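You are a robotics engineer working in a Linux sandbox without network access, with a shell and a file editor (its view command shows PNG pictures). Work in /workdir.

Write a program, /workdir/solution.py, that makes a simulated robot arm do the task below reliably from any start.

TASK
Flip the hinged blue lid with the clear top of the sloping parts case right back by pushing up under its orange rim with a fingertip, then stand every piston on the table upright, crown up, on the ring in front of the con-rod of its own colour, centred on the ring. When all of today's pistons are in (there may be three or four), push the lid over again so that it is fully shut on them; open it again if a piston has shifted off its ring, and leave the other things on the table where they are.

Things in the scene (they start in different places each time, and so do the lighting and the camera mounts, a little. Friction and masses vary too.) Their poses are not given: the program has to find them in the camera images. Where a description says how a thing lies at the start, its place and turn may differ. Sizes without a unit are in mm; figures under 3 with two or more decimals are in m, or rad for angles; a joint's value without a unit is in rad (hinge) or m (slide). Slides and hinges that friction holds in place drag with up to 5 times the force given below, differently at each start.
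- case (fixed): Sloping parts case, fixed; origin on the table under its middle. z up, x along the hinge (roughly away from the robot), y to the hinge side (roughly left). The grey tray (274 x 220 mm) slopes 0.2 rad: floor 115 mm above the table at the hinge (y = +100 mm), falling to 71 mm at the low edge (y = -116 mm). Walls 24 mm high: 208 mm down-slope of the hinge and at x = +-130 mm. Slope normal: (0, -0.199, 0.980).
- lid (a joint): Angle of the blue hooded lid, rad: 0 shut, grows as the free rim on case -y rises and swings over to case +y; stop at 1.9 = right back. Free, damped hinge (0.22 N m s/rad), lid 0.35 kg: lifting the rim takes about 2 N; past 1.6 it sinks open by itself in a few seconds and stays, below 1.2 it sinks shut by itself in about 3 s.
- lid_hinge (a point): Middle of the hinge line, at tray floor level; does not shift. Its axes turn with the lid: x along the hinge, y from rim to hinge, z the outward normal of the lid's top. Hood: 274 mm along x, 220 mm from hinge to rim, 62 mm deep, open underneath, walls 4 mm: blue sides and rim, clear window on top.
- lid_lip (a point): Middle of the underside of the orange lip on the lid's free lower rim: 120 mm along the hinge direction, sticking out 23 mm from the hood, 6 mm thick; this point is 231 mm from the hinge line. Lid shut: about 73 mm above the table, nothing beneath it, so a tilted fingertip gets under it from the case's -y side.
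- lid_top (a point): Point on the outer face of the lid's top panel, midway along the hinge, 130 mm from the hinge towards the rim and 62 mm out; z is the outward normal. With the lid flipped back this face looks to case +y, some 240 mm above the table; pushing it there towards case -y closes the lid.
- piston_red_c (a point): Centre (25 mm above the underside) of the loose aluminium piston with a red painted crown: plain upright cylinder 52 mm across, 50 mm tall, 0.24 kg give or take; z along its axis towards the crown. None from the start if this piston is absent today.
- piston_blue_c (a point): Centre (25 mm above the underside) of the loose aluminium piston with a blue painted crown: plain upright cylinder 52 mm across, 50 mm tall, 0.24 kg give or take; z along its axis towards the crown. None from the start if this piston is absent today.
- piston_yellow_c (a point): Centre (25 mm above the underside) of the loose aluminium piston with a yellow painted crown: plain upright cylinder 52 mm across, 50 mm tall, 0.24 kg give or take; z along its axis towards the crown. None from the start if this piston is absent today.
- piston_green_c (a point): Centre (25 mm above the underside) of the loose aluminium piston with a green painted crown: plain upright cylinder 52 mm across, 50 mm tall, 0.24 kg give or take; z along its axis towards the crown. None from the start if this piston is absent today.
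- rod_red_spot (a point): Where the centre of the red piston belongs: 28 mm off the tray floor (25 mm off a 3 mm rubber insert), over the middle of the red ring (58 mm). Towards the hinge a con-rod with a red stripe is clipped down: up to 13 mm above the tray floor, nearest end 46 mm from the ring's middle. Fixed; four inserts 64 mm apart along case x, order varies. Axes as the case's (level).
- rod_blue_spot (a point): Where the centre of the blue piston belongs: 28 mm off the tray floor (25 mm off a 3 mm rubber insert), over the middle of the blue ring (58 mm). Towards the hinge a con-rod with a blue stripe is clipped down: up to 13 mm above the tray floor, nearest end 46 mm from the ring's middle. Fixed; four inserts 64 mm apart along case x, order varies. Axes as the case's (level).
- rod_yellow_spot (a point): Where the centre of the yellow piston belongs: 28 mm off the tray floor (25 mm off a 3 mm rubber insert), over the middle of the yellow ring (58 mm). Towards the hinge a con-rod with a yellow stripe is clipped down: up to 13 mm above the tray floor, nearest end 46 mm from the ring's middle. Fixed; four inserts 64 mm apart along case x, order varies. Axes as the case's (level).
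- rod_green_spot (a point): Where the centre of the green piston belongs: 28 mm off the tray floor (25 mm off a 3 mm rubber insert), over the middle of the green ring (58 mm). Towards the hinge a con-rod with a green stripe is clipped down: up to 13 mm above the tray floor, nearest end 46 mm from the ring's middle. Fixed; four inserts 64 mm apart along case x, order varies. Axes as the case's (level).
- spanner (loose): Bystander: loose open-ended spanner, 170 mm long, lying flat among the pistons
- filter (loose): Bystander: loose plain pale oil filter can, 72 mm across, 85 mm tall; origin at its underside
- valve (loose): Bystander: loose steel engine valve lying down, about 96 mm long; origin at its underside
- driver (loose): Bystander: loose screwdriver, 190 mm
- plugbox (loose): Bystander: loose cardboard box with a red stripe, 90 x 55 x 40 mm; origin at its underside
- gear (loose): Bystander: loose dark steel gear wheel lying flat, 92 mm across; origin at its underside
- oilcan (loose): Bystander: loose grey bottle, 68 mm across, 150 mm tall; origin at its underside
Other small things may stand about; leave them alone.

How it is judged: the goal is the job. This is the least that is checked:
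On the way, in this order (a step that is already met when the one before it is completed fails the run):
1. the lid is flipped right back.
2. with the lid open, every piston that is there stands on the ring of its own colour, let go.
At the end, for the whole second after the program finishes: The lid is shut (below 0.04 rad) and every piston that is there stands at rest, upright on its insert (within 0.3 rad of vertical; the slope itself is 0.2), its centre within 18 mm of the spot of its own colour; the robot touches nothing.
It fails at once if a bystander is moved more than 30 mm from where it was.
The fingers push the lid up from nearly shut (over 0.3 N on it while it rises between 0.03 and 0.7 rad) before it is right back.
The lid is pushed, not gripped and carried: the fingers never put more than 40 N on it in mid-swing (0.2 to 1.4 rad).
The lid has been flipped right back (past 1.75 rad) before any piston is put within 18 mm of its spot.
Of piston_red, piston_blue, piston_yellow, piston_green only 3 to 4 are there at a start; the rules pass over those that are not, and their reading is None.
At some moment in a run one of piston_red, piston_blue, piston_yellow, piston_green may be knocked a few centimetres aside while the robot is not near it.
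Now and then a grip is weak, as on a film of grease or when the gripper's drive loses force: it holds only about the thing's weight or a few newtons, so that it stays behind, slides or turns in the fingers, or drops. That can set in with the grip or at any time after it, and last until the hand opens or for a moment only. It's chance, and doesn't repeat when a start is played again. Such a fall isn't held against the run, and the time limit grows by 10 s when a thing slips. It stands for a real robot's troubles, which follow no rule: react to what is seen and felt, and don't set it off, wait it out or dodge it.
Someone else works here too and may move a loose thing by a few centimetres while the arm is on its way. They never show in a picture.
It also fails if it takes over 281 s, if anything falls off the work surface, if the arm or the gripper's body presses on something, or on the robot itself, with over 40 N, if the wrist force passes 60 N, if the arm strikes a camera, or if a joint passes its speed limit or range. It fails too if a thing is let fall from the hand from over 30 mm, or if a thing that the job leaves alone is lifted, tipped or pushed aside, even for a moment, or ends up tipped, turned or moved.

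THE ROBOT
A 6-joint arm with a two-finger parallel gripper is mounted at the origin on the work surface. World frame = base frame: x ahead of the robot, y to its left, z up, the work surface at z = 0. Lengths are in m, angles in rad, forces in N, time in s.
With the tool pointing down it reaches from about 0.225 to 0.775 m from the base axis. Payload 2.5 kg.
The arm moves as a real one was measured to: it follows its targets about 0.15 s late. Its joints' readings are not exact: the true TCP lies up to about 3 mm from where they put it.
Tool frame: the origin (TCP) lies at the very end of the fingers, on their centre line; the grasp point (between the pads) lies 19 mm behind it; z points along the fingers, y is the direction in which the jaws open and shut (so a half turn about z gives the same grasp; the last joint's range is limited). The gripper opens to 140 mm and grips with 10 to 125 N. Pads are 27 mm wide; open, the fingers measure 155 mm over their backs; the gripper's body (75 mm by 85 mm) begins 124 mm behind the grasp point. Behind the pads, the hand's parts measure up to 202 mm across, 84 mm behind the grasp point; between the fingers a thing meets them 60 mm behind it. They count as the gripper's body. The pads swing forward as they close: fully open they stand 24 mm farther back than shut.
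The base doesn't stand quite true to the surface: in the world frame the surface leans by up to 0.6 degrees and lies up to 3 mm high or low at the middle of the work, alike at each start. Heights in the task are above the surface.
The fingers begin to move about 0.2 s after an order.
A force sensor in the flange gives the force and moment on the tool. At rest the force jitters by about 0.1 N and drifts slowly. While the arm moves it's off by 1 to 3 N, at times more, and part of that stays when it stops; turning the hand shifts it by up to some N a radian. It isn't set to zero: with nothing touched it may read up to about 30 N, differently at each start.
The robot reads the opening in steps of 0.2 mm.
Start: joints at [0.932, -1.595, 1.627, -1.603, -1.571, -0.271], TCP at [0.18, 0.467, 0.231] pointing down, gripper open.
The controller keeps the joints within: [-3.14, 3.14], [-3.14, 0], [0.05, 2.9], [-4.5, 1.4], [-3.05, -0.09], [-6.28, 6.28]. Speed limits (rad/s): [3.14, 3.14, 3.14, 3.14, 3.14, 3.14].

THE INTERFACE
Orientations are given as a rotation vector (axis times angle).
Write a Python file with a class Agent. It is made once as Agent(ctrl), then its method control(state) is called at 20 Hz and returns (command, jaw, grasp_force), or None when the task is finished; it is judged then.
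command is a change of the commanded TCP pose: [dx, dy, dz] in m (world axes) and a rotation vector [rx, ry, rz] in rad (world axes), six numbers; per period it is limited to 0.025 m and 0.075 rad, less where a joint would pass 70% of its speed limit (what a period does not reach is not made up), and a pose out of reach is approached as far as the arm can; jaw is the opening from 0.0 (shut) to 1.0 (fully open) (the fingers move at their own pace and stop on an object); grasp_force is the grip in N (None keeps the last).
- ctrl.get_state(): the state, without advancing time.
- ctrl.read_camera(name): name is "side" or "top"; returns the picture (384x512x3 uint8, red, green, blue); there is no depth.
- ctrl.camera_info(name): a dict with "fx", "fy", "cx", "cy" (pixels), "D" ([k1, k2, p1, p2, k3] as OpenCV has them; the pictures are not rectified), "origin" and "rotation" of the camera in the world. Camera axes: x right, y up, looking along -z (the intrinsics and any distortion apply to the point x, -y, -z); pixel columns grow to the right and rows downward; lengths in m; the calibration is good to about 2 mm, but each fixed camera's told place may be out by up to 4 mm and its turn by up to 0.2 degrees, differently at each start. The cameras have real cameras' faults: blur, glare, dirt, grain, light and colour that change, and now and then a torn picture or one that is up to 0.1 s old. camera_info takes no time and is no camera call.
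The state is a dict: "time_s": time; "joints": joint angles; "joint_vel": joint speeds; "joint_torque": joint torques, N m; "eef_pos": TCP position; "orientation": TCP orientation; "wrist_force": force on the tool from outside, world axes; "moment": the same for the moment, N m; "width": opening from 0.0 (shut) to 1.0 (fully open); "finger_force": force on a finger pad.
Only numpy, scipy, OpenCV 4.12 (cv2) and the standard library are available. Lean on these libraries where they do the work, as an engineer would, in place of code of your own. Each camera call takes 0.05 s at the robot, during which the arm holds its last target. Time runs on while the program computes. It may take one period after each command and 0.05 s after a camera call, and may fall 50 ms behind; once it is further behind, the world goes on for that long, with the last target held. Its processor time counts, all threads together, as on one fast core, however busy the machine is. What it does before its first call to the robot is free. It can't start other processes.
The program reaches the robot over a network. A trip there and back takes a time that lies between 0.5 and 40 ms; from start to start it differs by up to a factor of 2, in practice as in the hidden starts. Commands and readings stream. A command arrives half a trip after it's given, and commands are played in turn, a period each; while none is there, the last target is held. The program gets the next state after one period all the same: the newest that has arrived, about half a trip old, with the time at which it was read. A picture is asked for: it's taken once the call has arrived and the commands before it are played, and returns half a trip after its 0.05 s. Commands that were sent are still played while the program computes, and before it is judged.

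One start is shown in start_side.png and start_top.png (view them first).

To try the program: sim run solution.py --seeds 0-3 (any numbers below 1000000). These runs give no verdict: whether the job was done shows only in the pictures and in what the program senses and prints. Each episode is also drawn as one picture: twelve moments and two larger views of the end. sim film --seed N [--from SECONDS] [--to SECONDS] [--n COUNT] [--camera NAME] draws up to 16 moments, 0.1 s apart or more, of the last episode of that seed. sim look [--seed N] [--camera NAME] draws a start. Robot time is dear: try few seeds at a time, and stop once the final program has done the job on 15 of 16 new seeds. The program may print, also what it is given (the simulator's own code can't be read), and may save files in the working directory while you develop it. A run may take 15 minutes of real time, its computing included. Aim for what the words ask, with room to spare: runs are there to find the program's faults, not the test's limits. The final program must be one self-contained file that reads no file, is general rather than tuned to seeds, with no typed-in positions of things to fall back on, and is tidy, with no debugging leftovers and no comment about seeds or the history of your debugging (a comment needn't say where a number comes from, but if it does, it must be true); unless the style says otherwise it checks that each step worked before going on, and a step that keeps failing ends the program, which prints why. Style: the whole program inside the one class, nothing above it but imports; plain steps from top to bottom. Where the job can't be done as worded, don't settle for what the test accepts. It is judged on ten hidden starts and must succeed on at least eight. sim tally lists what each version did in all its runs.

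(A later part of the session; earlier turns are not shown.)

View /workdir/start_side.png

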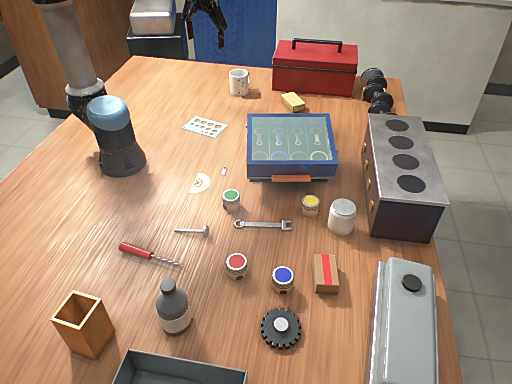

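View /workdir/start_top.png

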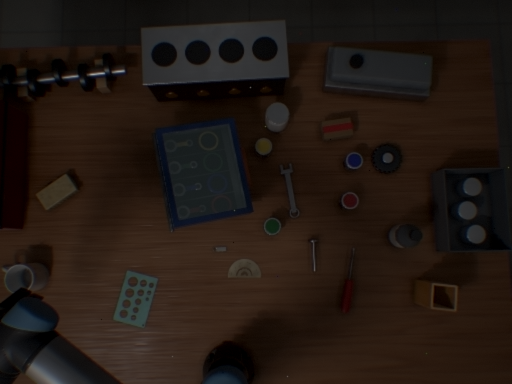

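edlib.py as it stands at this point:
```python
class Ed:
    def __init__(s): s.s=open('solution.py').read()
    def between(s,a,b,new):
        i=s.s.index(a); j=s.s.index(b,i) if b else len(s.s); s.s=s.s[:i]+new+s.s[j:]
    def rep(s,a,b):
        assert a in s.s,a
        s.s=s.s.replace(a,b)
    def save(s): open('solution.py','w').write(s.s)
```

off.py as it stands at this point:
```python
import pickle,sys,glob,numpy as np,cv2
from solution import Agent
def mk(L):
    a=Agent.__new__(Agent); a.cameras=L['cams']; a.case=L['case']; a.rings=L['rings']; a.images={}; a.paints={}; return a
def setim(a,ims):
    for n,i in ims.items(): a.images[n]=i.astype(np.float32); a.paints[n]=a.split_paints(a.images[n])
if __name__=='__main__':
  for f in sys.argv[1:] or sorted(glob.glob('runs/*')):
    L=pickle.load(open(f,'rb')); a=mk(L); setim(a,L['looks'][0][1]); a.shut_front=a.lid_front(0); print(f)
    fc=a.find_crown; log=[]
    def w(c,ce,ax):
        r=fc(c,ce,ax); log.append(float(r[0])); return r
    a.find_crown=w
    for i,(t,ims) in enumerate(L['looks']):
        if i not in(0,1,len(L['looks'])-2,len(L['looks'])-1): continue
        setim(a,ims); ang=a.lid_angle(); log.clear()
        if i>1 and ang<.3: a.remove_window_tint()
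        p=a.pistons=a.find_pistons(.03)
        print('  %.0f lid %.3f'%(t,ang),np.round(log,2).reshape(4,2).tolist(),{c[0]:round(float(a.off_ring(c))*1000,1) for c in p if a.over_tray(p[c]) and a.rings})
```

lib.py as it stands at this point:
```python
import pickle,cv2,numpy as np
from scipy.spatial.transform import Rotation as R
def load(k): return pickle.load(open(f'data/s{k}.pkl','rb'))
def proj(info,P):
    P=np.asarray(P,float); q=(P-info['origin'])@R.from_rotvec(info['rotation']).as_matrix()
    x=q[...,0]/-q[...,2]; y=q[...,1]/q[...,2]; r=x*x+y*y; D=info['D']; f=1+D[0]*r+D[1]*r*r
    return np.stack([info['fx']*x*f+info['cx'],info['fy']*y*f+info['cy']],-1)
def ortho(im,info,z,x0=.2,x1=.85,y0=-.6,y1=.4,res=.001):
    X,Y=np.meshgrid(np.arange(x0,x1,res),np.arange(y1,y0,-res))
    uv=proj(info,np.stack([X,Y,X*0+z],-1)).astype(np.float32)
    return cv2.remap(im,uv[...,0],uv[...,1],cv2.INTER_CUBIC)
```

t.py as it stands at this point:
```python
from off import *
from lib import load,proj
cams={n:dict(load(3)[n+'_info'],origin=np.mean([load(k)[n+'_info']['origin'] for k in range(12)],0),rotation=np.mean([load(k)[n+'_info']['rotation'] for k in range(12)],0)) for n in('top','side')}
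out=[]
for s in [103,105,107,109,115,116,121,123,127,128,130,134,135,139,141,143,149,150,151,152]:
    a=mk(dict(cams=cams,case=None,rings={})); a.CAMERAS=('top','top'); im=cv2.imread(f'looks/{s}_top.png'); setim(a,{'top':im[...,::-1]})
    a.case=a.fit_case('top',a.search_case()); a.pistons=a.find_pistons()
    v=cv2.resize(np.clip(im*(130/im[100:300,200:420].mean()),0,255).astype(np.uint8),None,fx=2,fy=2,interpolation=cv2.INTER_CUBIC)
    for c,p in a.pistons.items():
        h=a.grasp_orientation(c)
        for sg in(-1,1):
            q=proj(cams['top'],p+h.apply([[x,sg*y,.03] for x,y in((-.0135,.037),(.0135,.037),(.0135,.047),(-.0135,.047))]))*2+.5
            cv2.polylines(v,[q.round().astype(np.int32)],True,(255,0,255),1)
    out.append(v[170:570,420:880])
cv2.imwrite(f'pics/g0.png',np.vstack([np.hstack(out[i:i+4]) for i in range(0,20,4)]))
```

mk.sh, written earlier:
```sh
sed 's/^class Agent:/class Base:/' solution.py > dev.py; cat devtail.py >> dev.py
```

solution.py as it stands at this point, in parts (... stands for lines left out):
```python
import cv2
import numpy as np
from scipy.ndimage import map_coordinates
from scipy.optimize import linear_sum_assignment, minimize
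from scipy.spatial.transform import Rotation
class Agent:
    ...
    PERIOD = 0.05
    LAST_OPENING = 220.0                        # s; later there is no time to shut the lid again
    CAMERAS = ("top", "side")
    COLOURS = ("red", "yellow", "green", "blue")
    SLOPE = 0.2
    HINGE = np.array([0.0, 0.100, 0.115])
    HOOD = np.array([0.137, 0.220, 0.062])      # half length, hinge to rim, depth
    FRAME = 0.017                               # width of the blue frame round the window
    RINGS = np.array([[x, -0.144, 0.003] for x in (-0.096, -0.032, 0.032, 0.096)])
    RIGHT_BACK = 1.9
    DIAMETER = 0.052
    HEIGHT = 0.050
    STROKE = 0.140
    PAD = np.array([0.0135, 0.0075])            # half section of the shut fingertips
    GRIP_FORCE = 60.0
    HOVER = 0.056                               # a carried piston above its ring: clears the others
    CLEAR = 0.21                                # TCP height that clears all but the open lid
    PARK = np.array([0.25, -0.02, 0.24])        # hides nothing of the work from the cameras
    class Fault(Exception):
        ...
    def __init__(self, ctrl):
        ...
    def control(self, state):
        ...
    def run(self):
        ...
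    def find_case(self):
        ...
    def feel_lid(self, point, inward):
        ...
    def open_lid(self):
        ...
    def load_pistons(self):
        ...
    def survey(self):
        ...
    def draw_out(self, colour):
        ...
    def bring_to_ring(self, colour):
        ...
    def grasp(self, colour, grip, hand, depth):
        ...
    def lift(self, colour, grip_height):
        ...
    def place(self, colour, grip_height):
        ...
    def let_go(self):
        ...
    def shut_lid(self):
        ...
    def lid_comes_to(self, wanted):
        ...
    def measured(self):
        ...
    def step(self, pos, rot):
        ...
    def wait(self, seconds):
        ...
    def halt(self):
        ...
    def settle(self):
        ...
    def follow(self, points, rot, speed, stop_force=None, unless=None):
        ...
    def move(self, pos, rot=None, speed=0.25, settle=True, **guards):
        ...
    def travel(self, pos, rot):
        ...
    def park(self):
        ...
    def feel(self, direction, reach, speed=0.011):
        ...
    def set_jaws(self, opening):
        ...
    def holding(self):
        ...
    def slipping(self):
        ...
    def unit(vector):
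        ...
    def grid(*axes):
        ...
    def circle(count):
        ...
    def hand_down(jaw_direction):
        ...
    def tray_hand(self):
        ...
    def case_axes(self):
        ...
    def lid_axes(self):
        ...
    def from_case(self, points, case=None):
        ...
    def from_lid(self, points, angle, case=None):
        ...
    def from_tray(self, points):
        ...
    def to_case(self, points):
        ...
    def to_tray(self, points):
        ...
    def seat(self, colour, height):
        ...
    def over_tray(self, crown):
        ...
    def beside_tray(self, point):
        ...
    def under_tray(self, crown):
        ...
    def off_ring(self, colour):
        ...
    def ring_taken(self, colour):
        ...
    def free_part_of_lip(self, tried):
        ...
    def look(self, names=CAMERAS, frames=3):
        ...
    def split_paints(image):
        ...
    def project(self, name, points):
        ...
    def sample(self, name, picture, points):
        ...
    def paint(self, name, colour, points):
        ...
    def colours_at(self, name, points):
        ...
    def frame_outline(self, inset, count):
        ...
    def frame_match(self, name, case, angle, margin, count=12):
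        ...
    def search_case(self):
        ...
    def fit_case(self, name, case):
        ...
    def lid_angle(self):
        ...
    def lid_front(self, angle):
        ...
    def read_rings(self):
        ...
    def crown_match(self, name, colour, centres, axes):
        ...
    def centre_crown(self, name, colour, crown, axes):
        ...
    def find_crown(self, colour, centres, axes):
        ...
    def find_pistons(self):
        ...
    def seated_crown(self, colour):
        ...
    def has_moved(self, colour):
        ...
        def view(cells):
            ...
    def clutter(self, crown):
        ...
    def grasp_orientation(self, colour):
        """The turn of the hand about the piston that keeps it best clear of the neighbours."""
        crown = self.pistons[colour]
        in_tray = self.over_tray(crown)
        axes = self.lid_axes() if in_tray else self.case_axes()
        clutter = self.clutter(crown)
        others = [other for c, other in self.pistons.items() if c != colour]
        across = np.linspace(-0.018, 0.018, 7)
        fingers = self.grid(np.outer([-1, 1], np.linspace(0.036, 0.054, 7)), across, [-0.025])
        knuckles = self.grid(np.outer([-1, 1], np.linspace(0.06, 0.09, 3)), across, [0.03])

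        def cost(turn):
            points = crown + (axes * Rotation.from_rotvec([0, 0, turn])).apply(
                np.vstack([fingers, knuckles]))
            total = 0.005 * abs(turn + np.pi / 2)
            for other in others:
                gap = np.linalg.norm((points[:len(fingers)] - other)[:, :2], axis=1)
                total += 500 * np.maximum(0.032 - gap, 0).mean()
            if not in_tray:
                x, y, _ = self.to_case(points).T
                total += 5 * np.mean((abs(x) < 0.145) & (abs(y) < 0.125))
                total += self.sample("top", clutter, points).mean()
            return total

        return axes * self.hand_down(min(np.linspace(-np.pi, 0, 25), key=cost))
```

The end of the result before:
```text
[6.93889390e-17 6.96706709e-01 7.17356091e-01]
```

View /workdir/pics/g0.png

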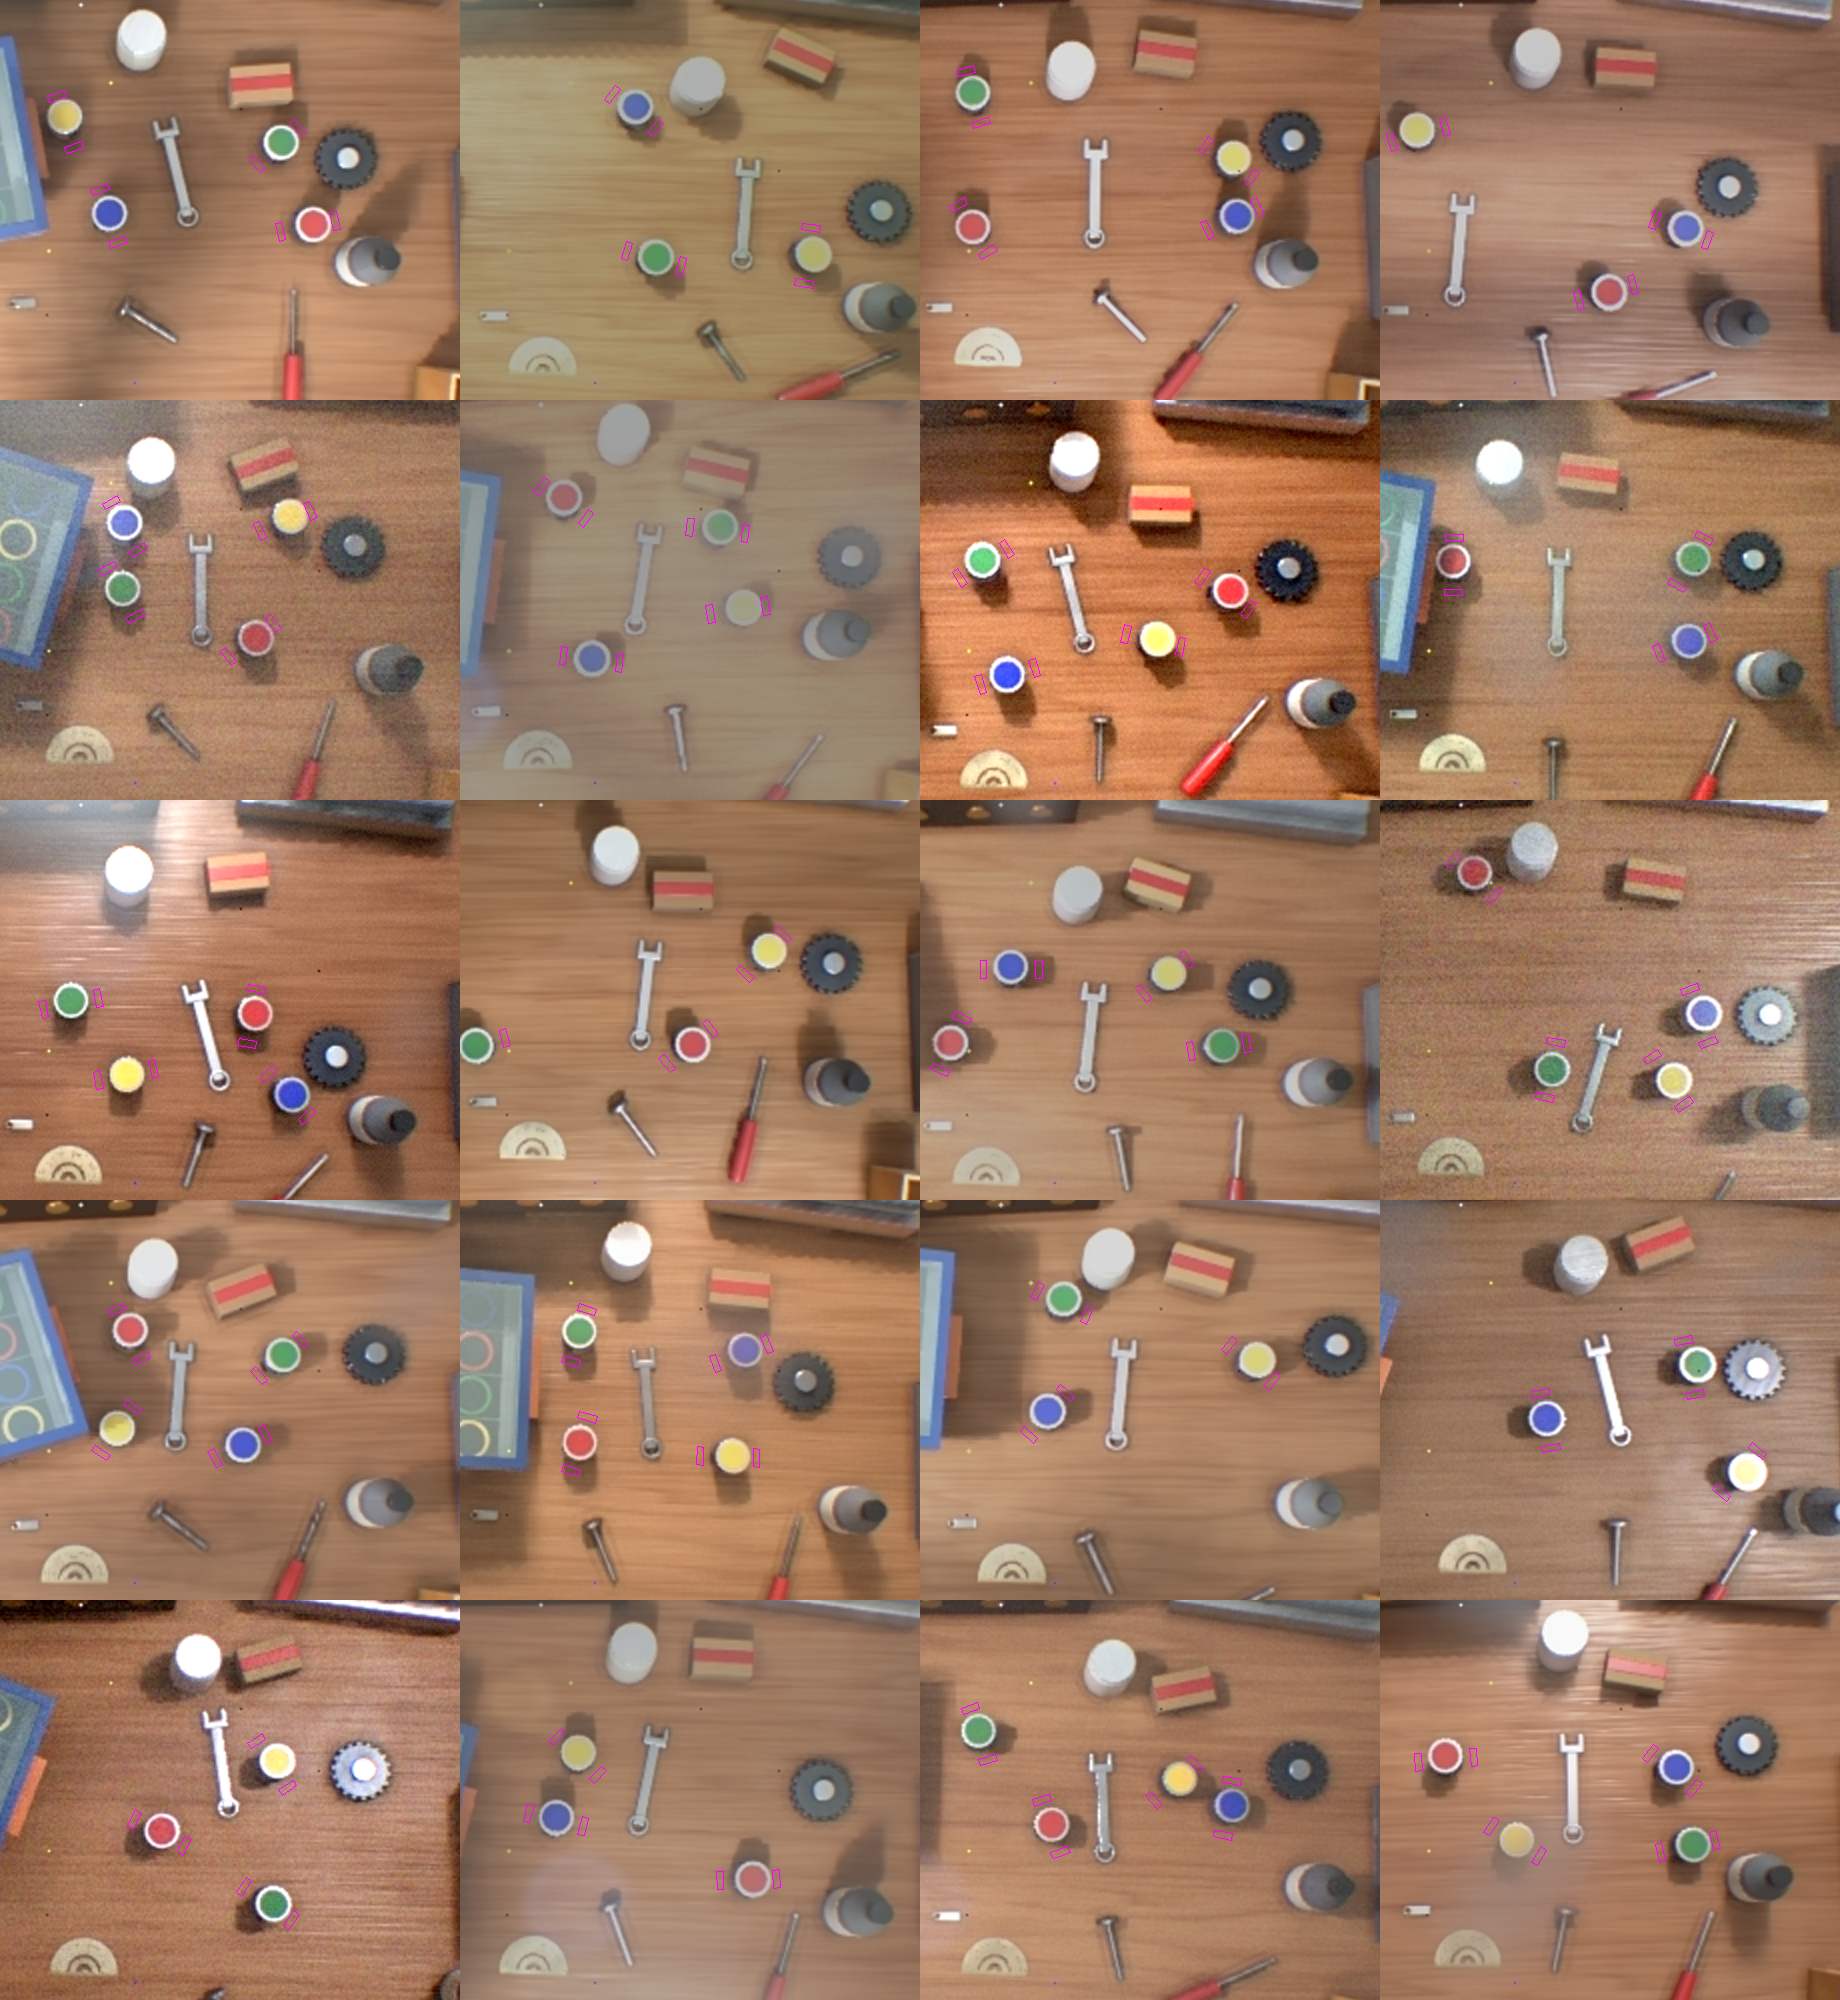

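```bash
cd /workdir; python3 - <<'E'
from edlib import Ed
e=Ed()
e.rep("        knuckles = self.grid(np.outer([-1, 1], np.linspace(0.06, 0.09, 3)), across, [0.03])\n",
"""        knuckles = np.vstack([self.grid([-out, out], across, [up])
                              for out, up in ((0.06, 0.025), (0.075, 0.045), (0.09, 0.065))])
""")
e.save()
E
sh mk.sh; time sim run dev.py --seeds 101,131,137,11
```

```text
seed 101: ran (140.01 s, 4.93 s of it while the program computed)
  peaks (forces smoothed over 0.04 s; joint_speed as a share of its limit): {'wrist_N': 15.84, 'joint_speed': 0.34}; upsets: ['piston_red knocked at 30.4 s']
  printed:
    runs/r17672_84.pkl
    0.0 pistons {'g': [0.423, -0.141], 'b': [0.576, -0.316]}
    8.3 felt [ 0. -0. -1.] [ 0.588   0.1126 -0.001   0.0249]
    13.5 felt [-0.4 -0.   0. ] [ 0.5876  0.1126 -0.001   0.0249]
    19.5 felt [ 0.   2.4 -0. ] [ 5.875e-01  1.149e-01 -5.000e-04  2.490e-02]
    37.2 lid 1.880
    37.2 pistons {'r': [0.609, -0.026], 'g': [0.422, -0.139], 'b': [0.576, -0.314]}
    41.3 pick red False
    54.5 pistons {'r': [0.61, -0.048], 'g': [0.422, -0.139], 'b': [0.576, -0.314]}
    58.0 pick green False
    73.2 touch [  95.9 -144.1   15.2] w 49.7
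    77.8 pistons {'r': [0.61, -0.048], 'g': ('T', -0.7, -0.3), 'b': [0.576, -0.314]}
    81.3 pick blue False
    96.4 touch [ -96.1 -144.    16.5] w 49.7
    100.3 pistons {'r': [0.61, -0.048], 'g': ('T', -0.3, -0.3), 'b': ('T', 1.0, 0.7)}
    104.0 pick red False
    119.4 touch [  31.9 -144.1   14.9] w 49.7
    123.8 pistons {'r': ('T', -0.3, -0.8), 'g': ('T', -0.3, -0.3), 'b': ('T', 1.0, 0.7)}
    138.2 lid 0.000
    Done: the lid is shut on ['blue', 'green', 'red'].
seed 131: ran (146.76 s, 6.55 s of it while the program computed)
  peaks (forces smoothed over 0.04 s; joint_speed as a share of its limit): {'wrist_N': 34.34, 'joint_speed': 0.38}; upsets: ['piston_blue knocked at 59.6 s']
  printed:
    runs/r17671_918.pkl
    0.0 pistons {'r': [0.452, -0.047], 'y': [0.686, -0.018], 'g': [0.447, -0.236], 'b': [0.497, -0.399]}
    8.7 felt [ 0.   0.  -0.7] [ 0.5404  0.098  -0.0007 -0.5925]
    14.1 felt [ 0.8 -0.   0. ] [ 0.541   0.0976 -0.0007 -0.5925]
    20.0 felt [-0.   2.1 -0. ] [ 5.422e-01  9.930e-02 -2.000e-04 -5.925e-01]
    37.8 lid 1.880
    37.8 pistons {'r': [0.453, -0.046], 'y': [0.688, -0.016], 'g': [0.449, -0.234], 'b': [0.499, -0.397]}
    41.4 pick red False
    56.9 touch [  31.8 -144.1   14.8] w 49.7
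    60.9 pistons {'r': ('T', -0.6, -1.5), 'y': [0.688, -0.016], 'g': [0.449, -0.234], 'b': [0.54, -0.43]}
    64.7 pick yellow False
    80.1 touch [ -96.  -144.1   15.2] w 49.7
    83.8 pistons {'r': ('T', -0.7, -1.5), 'y': ('T', 0.8, -0.9), 'g': [0.449, -0.234], 'b': [0.54, -0.43]}
    87.2 pick green False
    102.0 touch [  95.9 -144.1   15.4] w 49.7
    106.2 pistons {'r': ('T', -1.1, -1.6), 'y': ('T', 0.8, -0.9), 'g': ('T', 0.4, -1.2), 'b': [0.54, -0.43]}
    110.6 pick blue False
    126.4 touch [ -32.  -144.1   17.2] w 49.7
    130.2 pistons {'r': ('T', -0.6, -1.6), 'y': ('T', 0.8, -0.9), 'g': ('T', 0.4, -1.2), 'b': ('T', -1.9, -0.5)}
    145.0 lid 0.000
    Done: the lid is shut on ['blue', 'green', 'red', 'yellow'].
seed 137: ran (168.33 s, 6.44 s of it while the program computed)
  peaks (forces smoothed over 0.04 s; joint_speed as a share of its limit): {'wrist_N': 16.02, 'joint_speed': 0.35}; upsets: ['piston_red was moved 26 mm at 39.3 s', 'piston_blue knocked at 48.5 s']
  printed:
    runs/r17670_163.pkl
    0.0 pistons {'r': [0.479, -0.45], 'y': [0.521, -0.332], 'g': [0.47, 0.003], 'b': [0.573, -0.068]}
    8.2 felt [ 0.  -0.   0.1] [5.473e-01 2.802e-01 1.000e-04 5.367e-01]
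    13.7 felt [ 2.4  0.  -0. ] [5.494e-01 2.814e-01 1.000e-04 5.367e-01]
    19.5 felt [-0.  1. -0.] [5.489e-01 2.823e-01 3.000e-04 5.367e-01]
    36.7 lid 1.920
    36.7 pistons {'r': [0.478, -0.448], 'y': [0.523, -0.332], 'g': [0.471, 0.006], 'b': [0.574, -0.066]}
    40.6 pick red True
    The red piston has been moved: looking again.
    44.0 pistons {'r': [0.502, -0.455], 'y': [0.523, -0.332], 'g': [0.471, 0.006], 'b': [0.574, -0.066]}
    47.4 pick yellow False
    63.3 touch [ -32.1 -144.    17.6] w 49.7
    67.6 pistons {'r': [0.502, -0.455], 'y': ('T', 0.3, 0.1), 'g': [0.471, 0.006], 'b': [0.538, -0.096]}
    70.2 pick green False
    85.4 touch [  95.9 -144.    15.5] w 49.7
    90.3 pistons {'r': [0.502, -0.455], 'y': ('T', 0.4, 0.5), 'g': ('T', -0.9, -0.7), 'b': [0.538, -0.096]}
    93.2 pick blue False
    108.4 touch [  32.  -144.    16.1] w 49.7
    113.0 pistons {'r': [0.502, -0.455], 'y': ('T', 0.3, 0.1), 'g': ('T', -0.2, 0.0), 'b': ('T', 1.7, 0.6)}
    116.8 pick red False
    122.6 STOPPED [ 0.502 -0.455  0.012] {'unless': <bound method Base.slipping of <program.Agent object at 0x7f842c4781a0>>}
    The red piston slips: taking a new grip.
    128.0 pistons {'r': [0.503, -0.454], 'y': ('T', 0.3, 0.1), 'g': ('T', -0.2, -0.0), 'b': ('T', 0.3, 0.0)}
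    132.0 pick red False
    148.2 touch [ -96.1 -144.    18.2] w 49.4
    152.3 pistons {'r': ('T', 1.0, 0.3), 'y': ('T', 0.3, 0.1), 'g': ('T', -0.2, 0.0), 'b': ('T', 1.7, 0.6)}
    166.6 lid 0.000
    Done: the lid is shut on ['blue', 'green', 'red', 'yellow'].
seed 11: ran (231.83 s, 8.05 s of it while the program computed)
  peaks (forces smoothed over 0.04 s; joint_speed as a share of its limit): {'wrist_N': 27.82, 'joint_speed': 0.33}; upsets: ['piston_green knocked at 30.0 s']
  printed:
    runs/r17671_284.pkl
    0.0 pistons {'r': [0.439, -0.344], 'y': [0.523, -0.139], 'g': [0.439, -0.059]}
    8.1 felt [-0.  -0.  -0.5] [ 5.205e-01  1.125e-01 -5.000e-04 -1.970e-01]
    13.7 felt [ 2.6 -0.   0. ] [ 5.231e-01  1.120e-01 -5.000e-04 -1.970e-01]
    19.4 felt [-0.   0.2 -0. ] [ 5.231e-01  1.122e-01 -5.000e-04 -1.970e-01]
    37.1 lid 1.880
    37.1 pistons {'r': [0.441, -0.344], 'y': [0.523, -0.139], 'g': [0.491, -0.047]}
    40.6 pick red False
    46.7 STOPPED [ 0.441 -0.344  0.011] {'unless': <bound method Base.slipping of <program.Agent object at 0x7fc6a55bc1a0>>}
    The red piston slips: taking a new grip.
    51.6 pistons {'r': [0.44, -0.346], 'y': [0.523, -0.141], 'g': [0.491, -0.047]}
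    55.0 pick yellow False
    69.7 touch [ -96.  -144.1   15.6] w 49.7
    73.3 pistons {'r': [0.44, -0.346], 'y': ('T', -1.7, -1.0), 'g': [0.491, -0.047]}
    77.0 pick green False
    92.5 touch [  95.9 -144.1   14.8] w 49.7
    96.7 pistons {'r': [0.44, -0.346], 'y': ('T', -1.5, -0.9), 'g': ('T', -0.7, -0.7)}
    100.2 pick red False
    115.5 touch [  31.8 -144.1   16.5] w 49.7
    119.5 pistons {'r': ('T', -0.5, -0.2), 'y': ('T', -1.6, -1.0), 'g': ('T', -0.7, -0.4)}
    134.1 lid 0.000
    Shifted off its ring: ['green', 'red', 'yellow'].
    151.7 lid 1.880
    151.7 pistons {'r': ('T', -0.3, -0.5), 'y': ('T', -1.6, -1.0), 'g': ('T', -0.7, -0.3)}
    166.4 lid 0.000
    Shifted off its ring: ['green', 'red'].
    183.9 lid 1.880
    183.9 pistons {'r': ('T', -0.4, 0.1), 'y': ('T', -1.9, -1.1), 'g': ('T', -0.7, -0.4)}
    198.4 lid 0.000
    Shifted off its ring: ['green'].
    215.9 lid 1.880
    215.9 pistons {'r': ('T', 0.0, -1.0), 'y': ('T', -1.8, -0.7), 'g': ('T', -0.7, -0.5)}
    230.1 lid 0.000
    Shifted off its ring: ['yellow'].
    Stopped at 230 s: no time is left to open the lid again
seed 11 drawn, picture: /workdir/pics/film_21_11.png
seed 101 drawn, picture: /workdir/pics/film_21_101.png
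seed 131 drawn, picture: /workdir/pics/film_21_131.png
seed 137 drawn, picture: /workdir/pics/film_21_137.png
4 run

real	10m5.383s
user	0m0.052s
sys	0m0.023s
```

```bash
cd /workdir; python3 - <<'E'
from off import *
for f in ('runs/r17671_918.pkl','runs/r17671_284.pkl'):
    T=np.array(pickle.load(open(f,'rb'))['trace']); F=T[:,7:10]; d=np.linalg.norm(F[8:]-F[:-8],axis=1); i=np.where(d>18)[0]+8; print(f,[(round(T[k,0],1),round(d[k-8])) for k in i])
L=pickle.load(open('runs/r17671_284.pkl','rb')); a=mk(L); rows=[]
for t,ims in L['looks']:
    if t>130 and np.min(abs(t-np.array([134.1,166.4,230.1])))<.1:
        setim(a,ims); g=a.from_tray(a.grid(np.arange(-.14,.14,.0005),np.arange(-.08,-.2,-.0005),[.053])); rows.append(np.hstack([a.colours_at(n,g).reshape(-1,560,3) for n in a.CAMERAS]))
        for c in ('red','yellow','green'):
            steps=np.arange(-.024,.0241,.002); g=a.grid(steps,steps,[0.]); axes=a.lid_axes(); ce=a.seat(c,.05)+axes.apply(g); sp=axes.apply(a.circle(24))
            for n in a.CAMERAS:
                br=np.log(a.images[n].max(-1)+10); m,r,o=(a.sample(n,br,ce[:,None]+k*sp) for k in (.010,.022,.031))
                tot=np.median(np.minimum(m,r)-o,axis=-1)+ .5*(r-o).mean(-1); print(c,n,g[tot.argmax(),:2].round(3),tot.max().round(2),end=' ')
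            print()
cv2.imwrite('pics/z.png',np.vstack(rows)[...,::-1].astype(np.uint8))
E
```

View /workdir/pics/z.png

View /workdir/pics/film_21_131.png

```text
runs/r17671_918.pkl [(np.float64(7.9), 20), (np.float64(8.3), 19), (np.float64(56.9), 19), (np.float64(80.1), 27), (np.float64(80.1), 41), (np.float64(80.2), 31), (np.float64(80.2), 19), (np.float64(80.5), 26), (np.float64(80.5), 39), (np.float64(80.6), 30), (np.float64(102.0), 20), (np.float64(126.4), 29), (np.float64(126.4), 23), (np.float64(126.8), 27), (np.float64(126.8), 21)]
runs/r17671_284.pkl [(np.float64(7.3), 23), (np.float64(7.3), 19), (np.float64(7.7), 23), (np.float64(7.7), 18), (np.float64(69.7), 20), (np.float64(69.7), 34), (np.float64(69.8), 27), (np.float64(70.1), 32), (np.float64(70.2), 24), (np.float64(115.5), 22), (np.float64(115.9), 19)]
red top [-0.002  0.   ] 0.08 red side [0.    0.002] 0.06 
yellow top [-0.002  0.   ] 0.13 yellow side [-0.004  0.   ] 0.08 
green top [-0.002  0.   ] 0.02 green side [-0.004  0.   ] 0.05 
red top [ 0.    -0.002] 0.1 red side [0.    0.002] 0.1 
yellow top [0. 0.] 0.12 yellow side [-0.004  0.   ] 0.13 
green top [-0.004  0.   ] 0.03 green side [-0.002 -0.002] 0.1 
red top [-0.002 -0.002] 0.12 red side [0.    0.002] 0.12 
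yellow top [0. 0.] 0.06 yellow side [-0.004 -0.002] 0.1 
green top [-0.004  0.   ] 0.09 green side [-0.002  0.   ] 0.14
```

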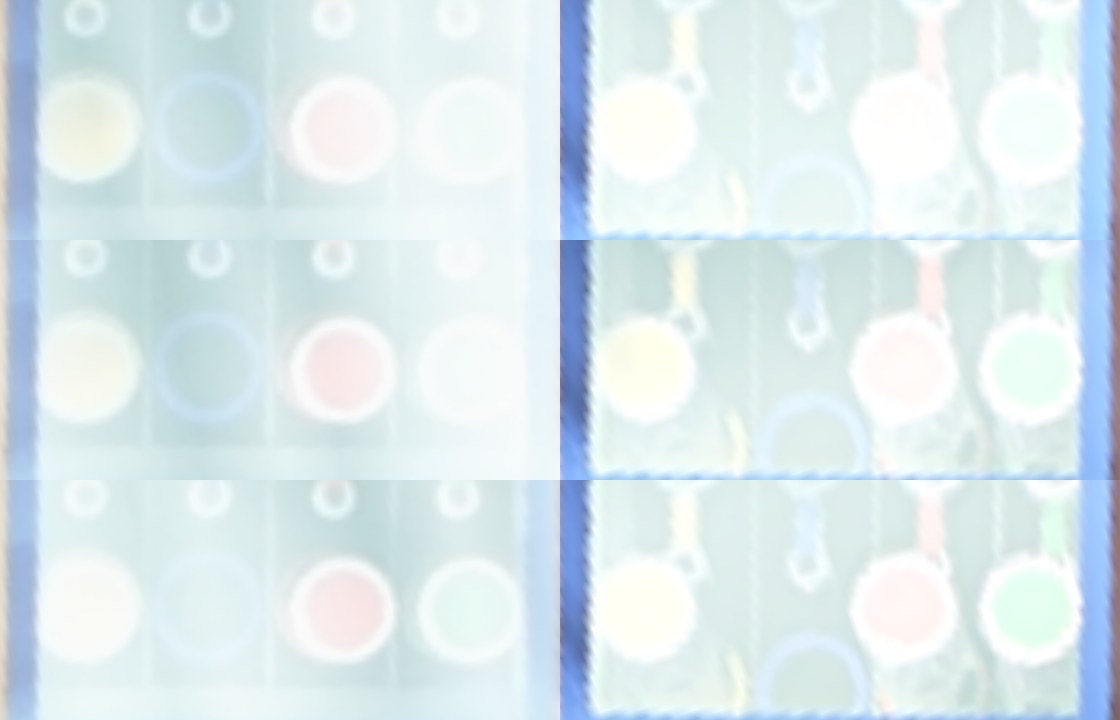

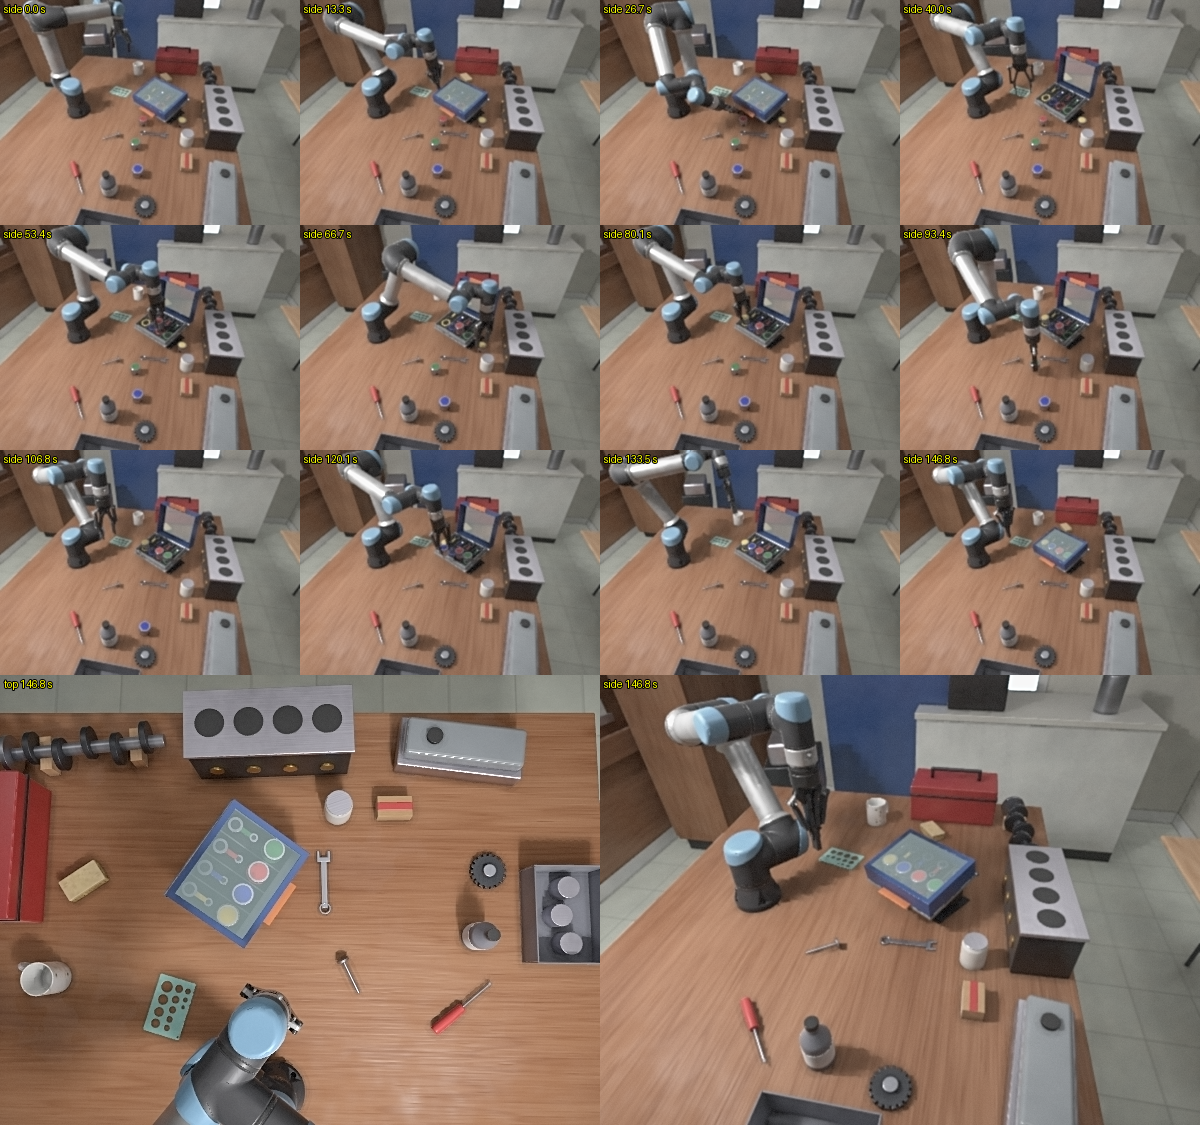

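```bash
cd /workdir; cat > t.py <<'E'
from off import *
pos=[];neg=[]
def f(a,c,off=(0,0,0)):
    steps=np.arange(-.024,.0241,.002); g=a.grid(steps,steps,[0.]); axes=a.lid_axes(); ce=a.seat(c,.05)+axes.apply(g+off); sp=axes.apply(a.circle(24))
    tot=0; st=[]
    for n in a.CAMERAS:
        br=np.log(a.images[n].max(-1)+10); m,r,o=(a.sample(n,br,ce[:,None]+k*sp) for k in (.010,.022,.031))
        tot=tot+np.median(np.minimum(m,r)-o,axis=-1)+ .5*(r-o).mean(-1); st.append(np.minimum(m,r)-o)
    b=tot.argmax(); return np.linalg.norm(g[b])*1000,tot[b],np.mean(st[0][b]>0),np.mean(st[1][b]>0),np.mean((st[0][b]+st[1][b])>0)
for fn in sorted(glob.glob('runs/*')):
    L=pickle.load(open(fn,'rb')); a=mk(L)
    if not a.rings: continue
    setim(a,L['looks'][1][1]); today=a.find_pistons()
    for i in(0,1):
        setim(a,L['looks'][i][1]); neg+=[f(a,c) for c in a.COLOURS]
    setim(a,L['looks'][0][1]); a.shut_front=a.lid_front(0)
    for t,ims in L['looks']:
        if t<130: continue
        setim(a,ims)
        if a.lid_angle()<.1:
            pos+=[f(a,c) for c in today]; neg+=[f(a,c) for c in a.COLOURS if c not in today]
np.set_printoptions(suppress=True,precision=2); pos=np.array(pos);neg=np.array(neg)
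print(len(pos),pos.min(0),pos.max(0)); print(pos[pos[:,4].argsort()[:8]]); print(len(neg)); print(neg[neg[:,0]<12])
from lib import load
cams={n:dict(load(3)[n+'_info'],origin=np.mean([load(k)[n+'_info']['origin'] for k in range(12)],0),rotation=np.mean([load(k)[n+'_info']['rotation'] for k in range(12)],0)) for n in('top','side')}
o=[]
for s in range(100,160):
    a=mk(dict(cams=cams,case=None,rings={})); setim(a,{n:cv2.imread(f'looks/{s}_{n}.png')[...,::-1] for n in cams}); r=[]
    for n in cams:
        a.CAMERAS=(n,); c=a.fit_case(n,a.search_case()); r.append((c,a.frame_match(n,c,0,.01)))
    o.append([s,r[0][0][3]-r[1][0][3],r[0][1],r[1][1]])
o=np.array(o); print(o[abs(o[:,1]).argsort()[-5:]],o[:,2:].min(0))
E
python3 t.py; sim tally
```

```text
107 [0.   0.07 0.83 0.88 0.88] [4.  1.2 1.  1.  1. ]
[[0.   0.51 0.83 0.88 0.88]
 [2.   0.95 1.   0.88 0.96]
 [2.83 0.51 1.   0.88 0.96]
 [4.   0.42 0.96 1.   1.  ]
 [4.   0.41 0.96 1.   1.  ]
 [2.   0.44 1.   0.96 1.  ]
 [2.   0.43 1.   1.   1.  ]
 [0.   0.39 0.96 0.96 1.  ]]
69
[[ 8.25  0.08  0.67  0.33  0.29]
 [ 8.    0.01  0.42  0.42  0.33]
 [10.77  0.13  0.58  0.21  0.29]
 [ 2.    0.04  0.58  0.42  0.38]
 [10.77  0.06  0.58  0.21  0.29]
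 [ 8.25  0.09  0.42  0.42  0.38]
 [ 6.32  0.11  0.5   0.5   0.42]
 [ 8.94  0.1   0.75  0.54  0.58]]
[[139.    -0.06   1.06   1.4 ]
 [116.     0.06   0.61   1.05]
 [127.    -0.06   0.87   1.28]
 [146.    -0.07   1.01   1.14]
 [137.     0.08   0.72   0.88]] [0.61 0.27]
version 1, probe.py: 1 runs, on seeds 0; peak wrist force 0 N, highest fall 0 mm, largest shift of a thing to be left alone 0 mm
version 2, probe.py: 11 runs, on seeds 1-11; peak wrist force 0 N, highest fall 0 mm, largest shift of a thing to be left alone 0 mm
version 3, dev.py: 1 runs, on seeds 1; peak wrist force 16 N, highest fall 0 mm, largest shift of a thing to be left alone 0 mm
version 4, dev.py: 4 runs, on seeds 8-11; peak wrist force 32 N, highest fall 0 mm, largest shift of a thing to be left alone 0 mm
version 5, dev.py: 4 runs, on seeds 11,101,131,137; peak wrist force 34 N, highest fall 0 mm, largest shift of a thing to be left alone 0 mm
The program as it stands hasn't run.
```

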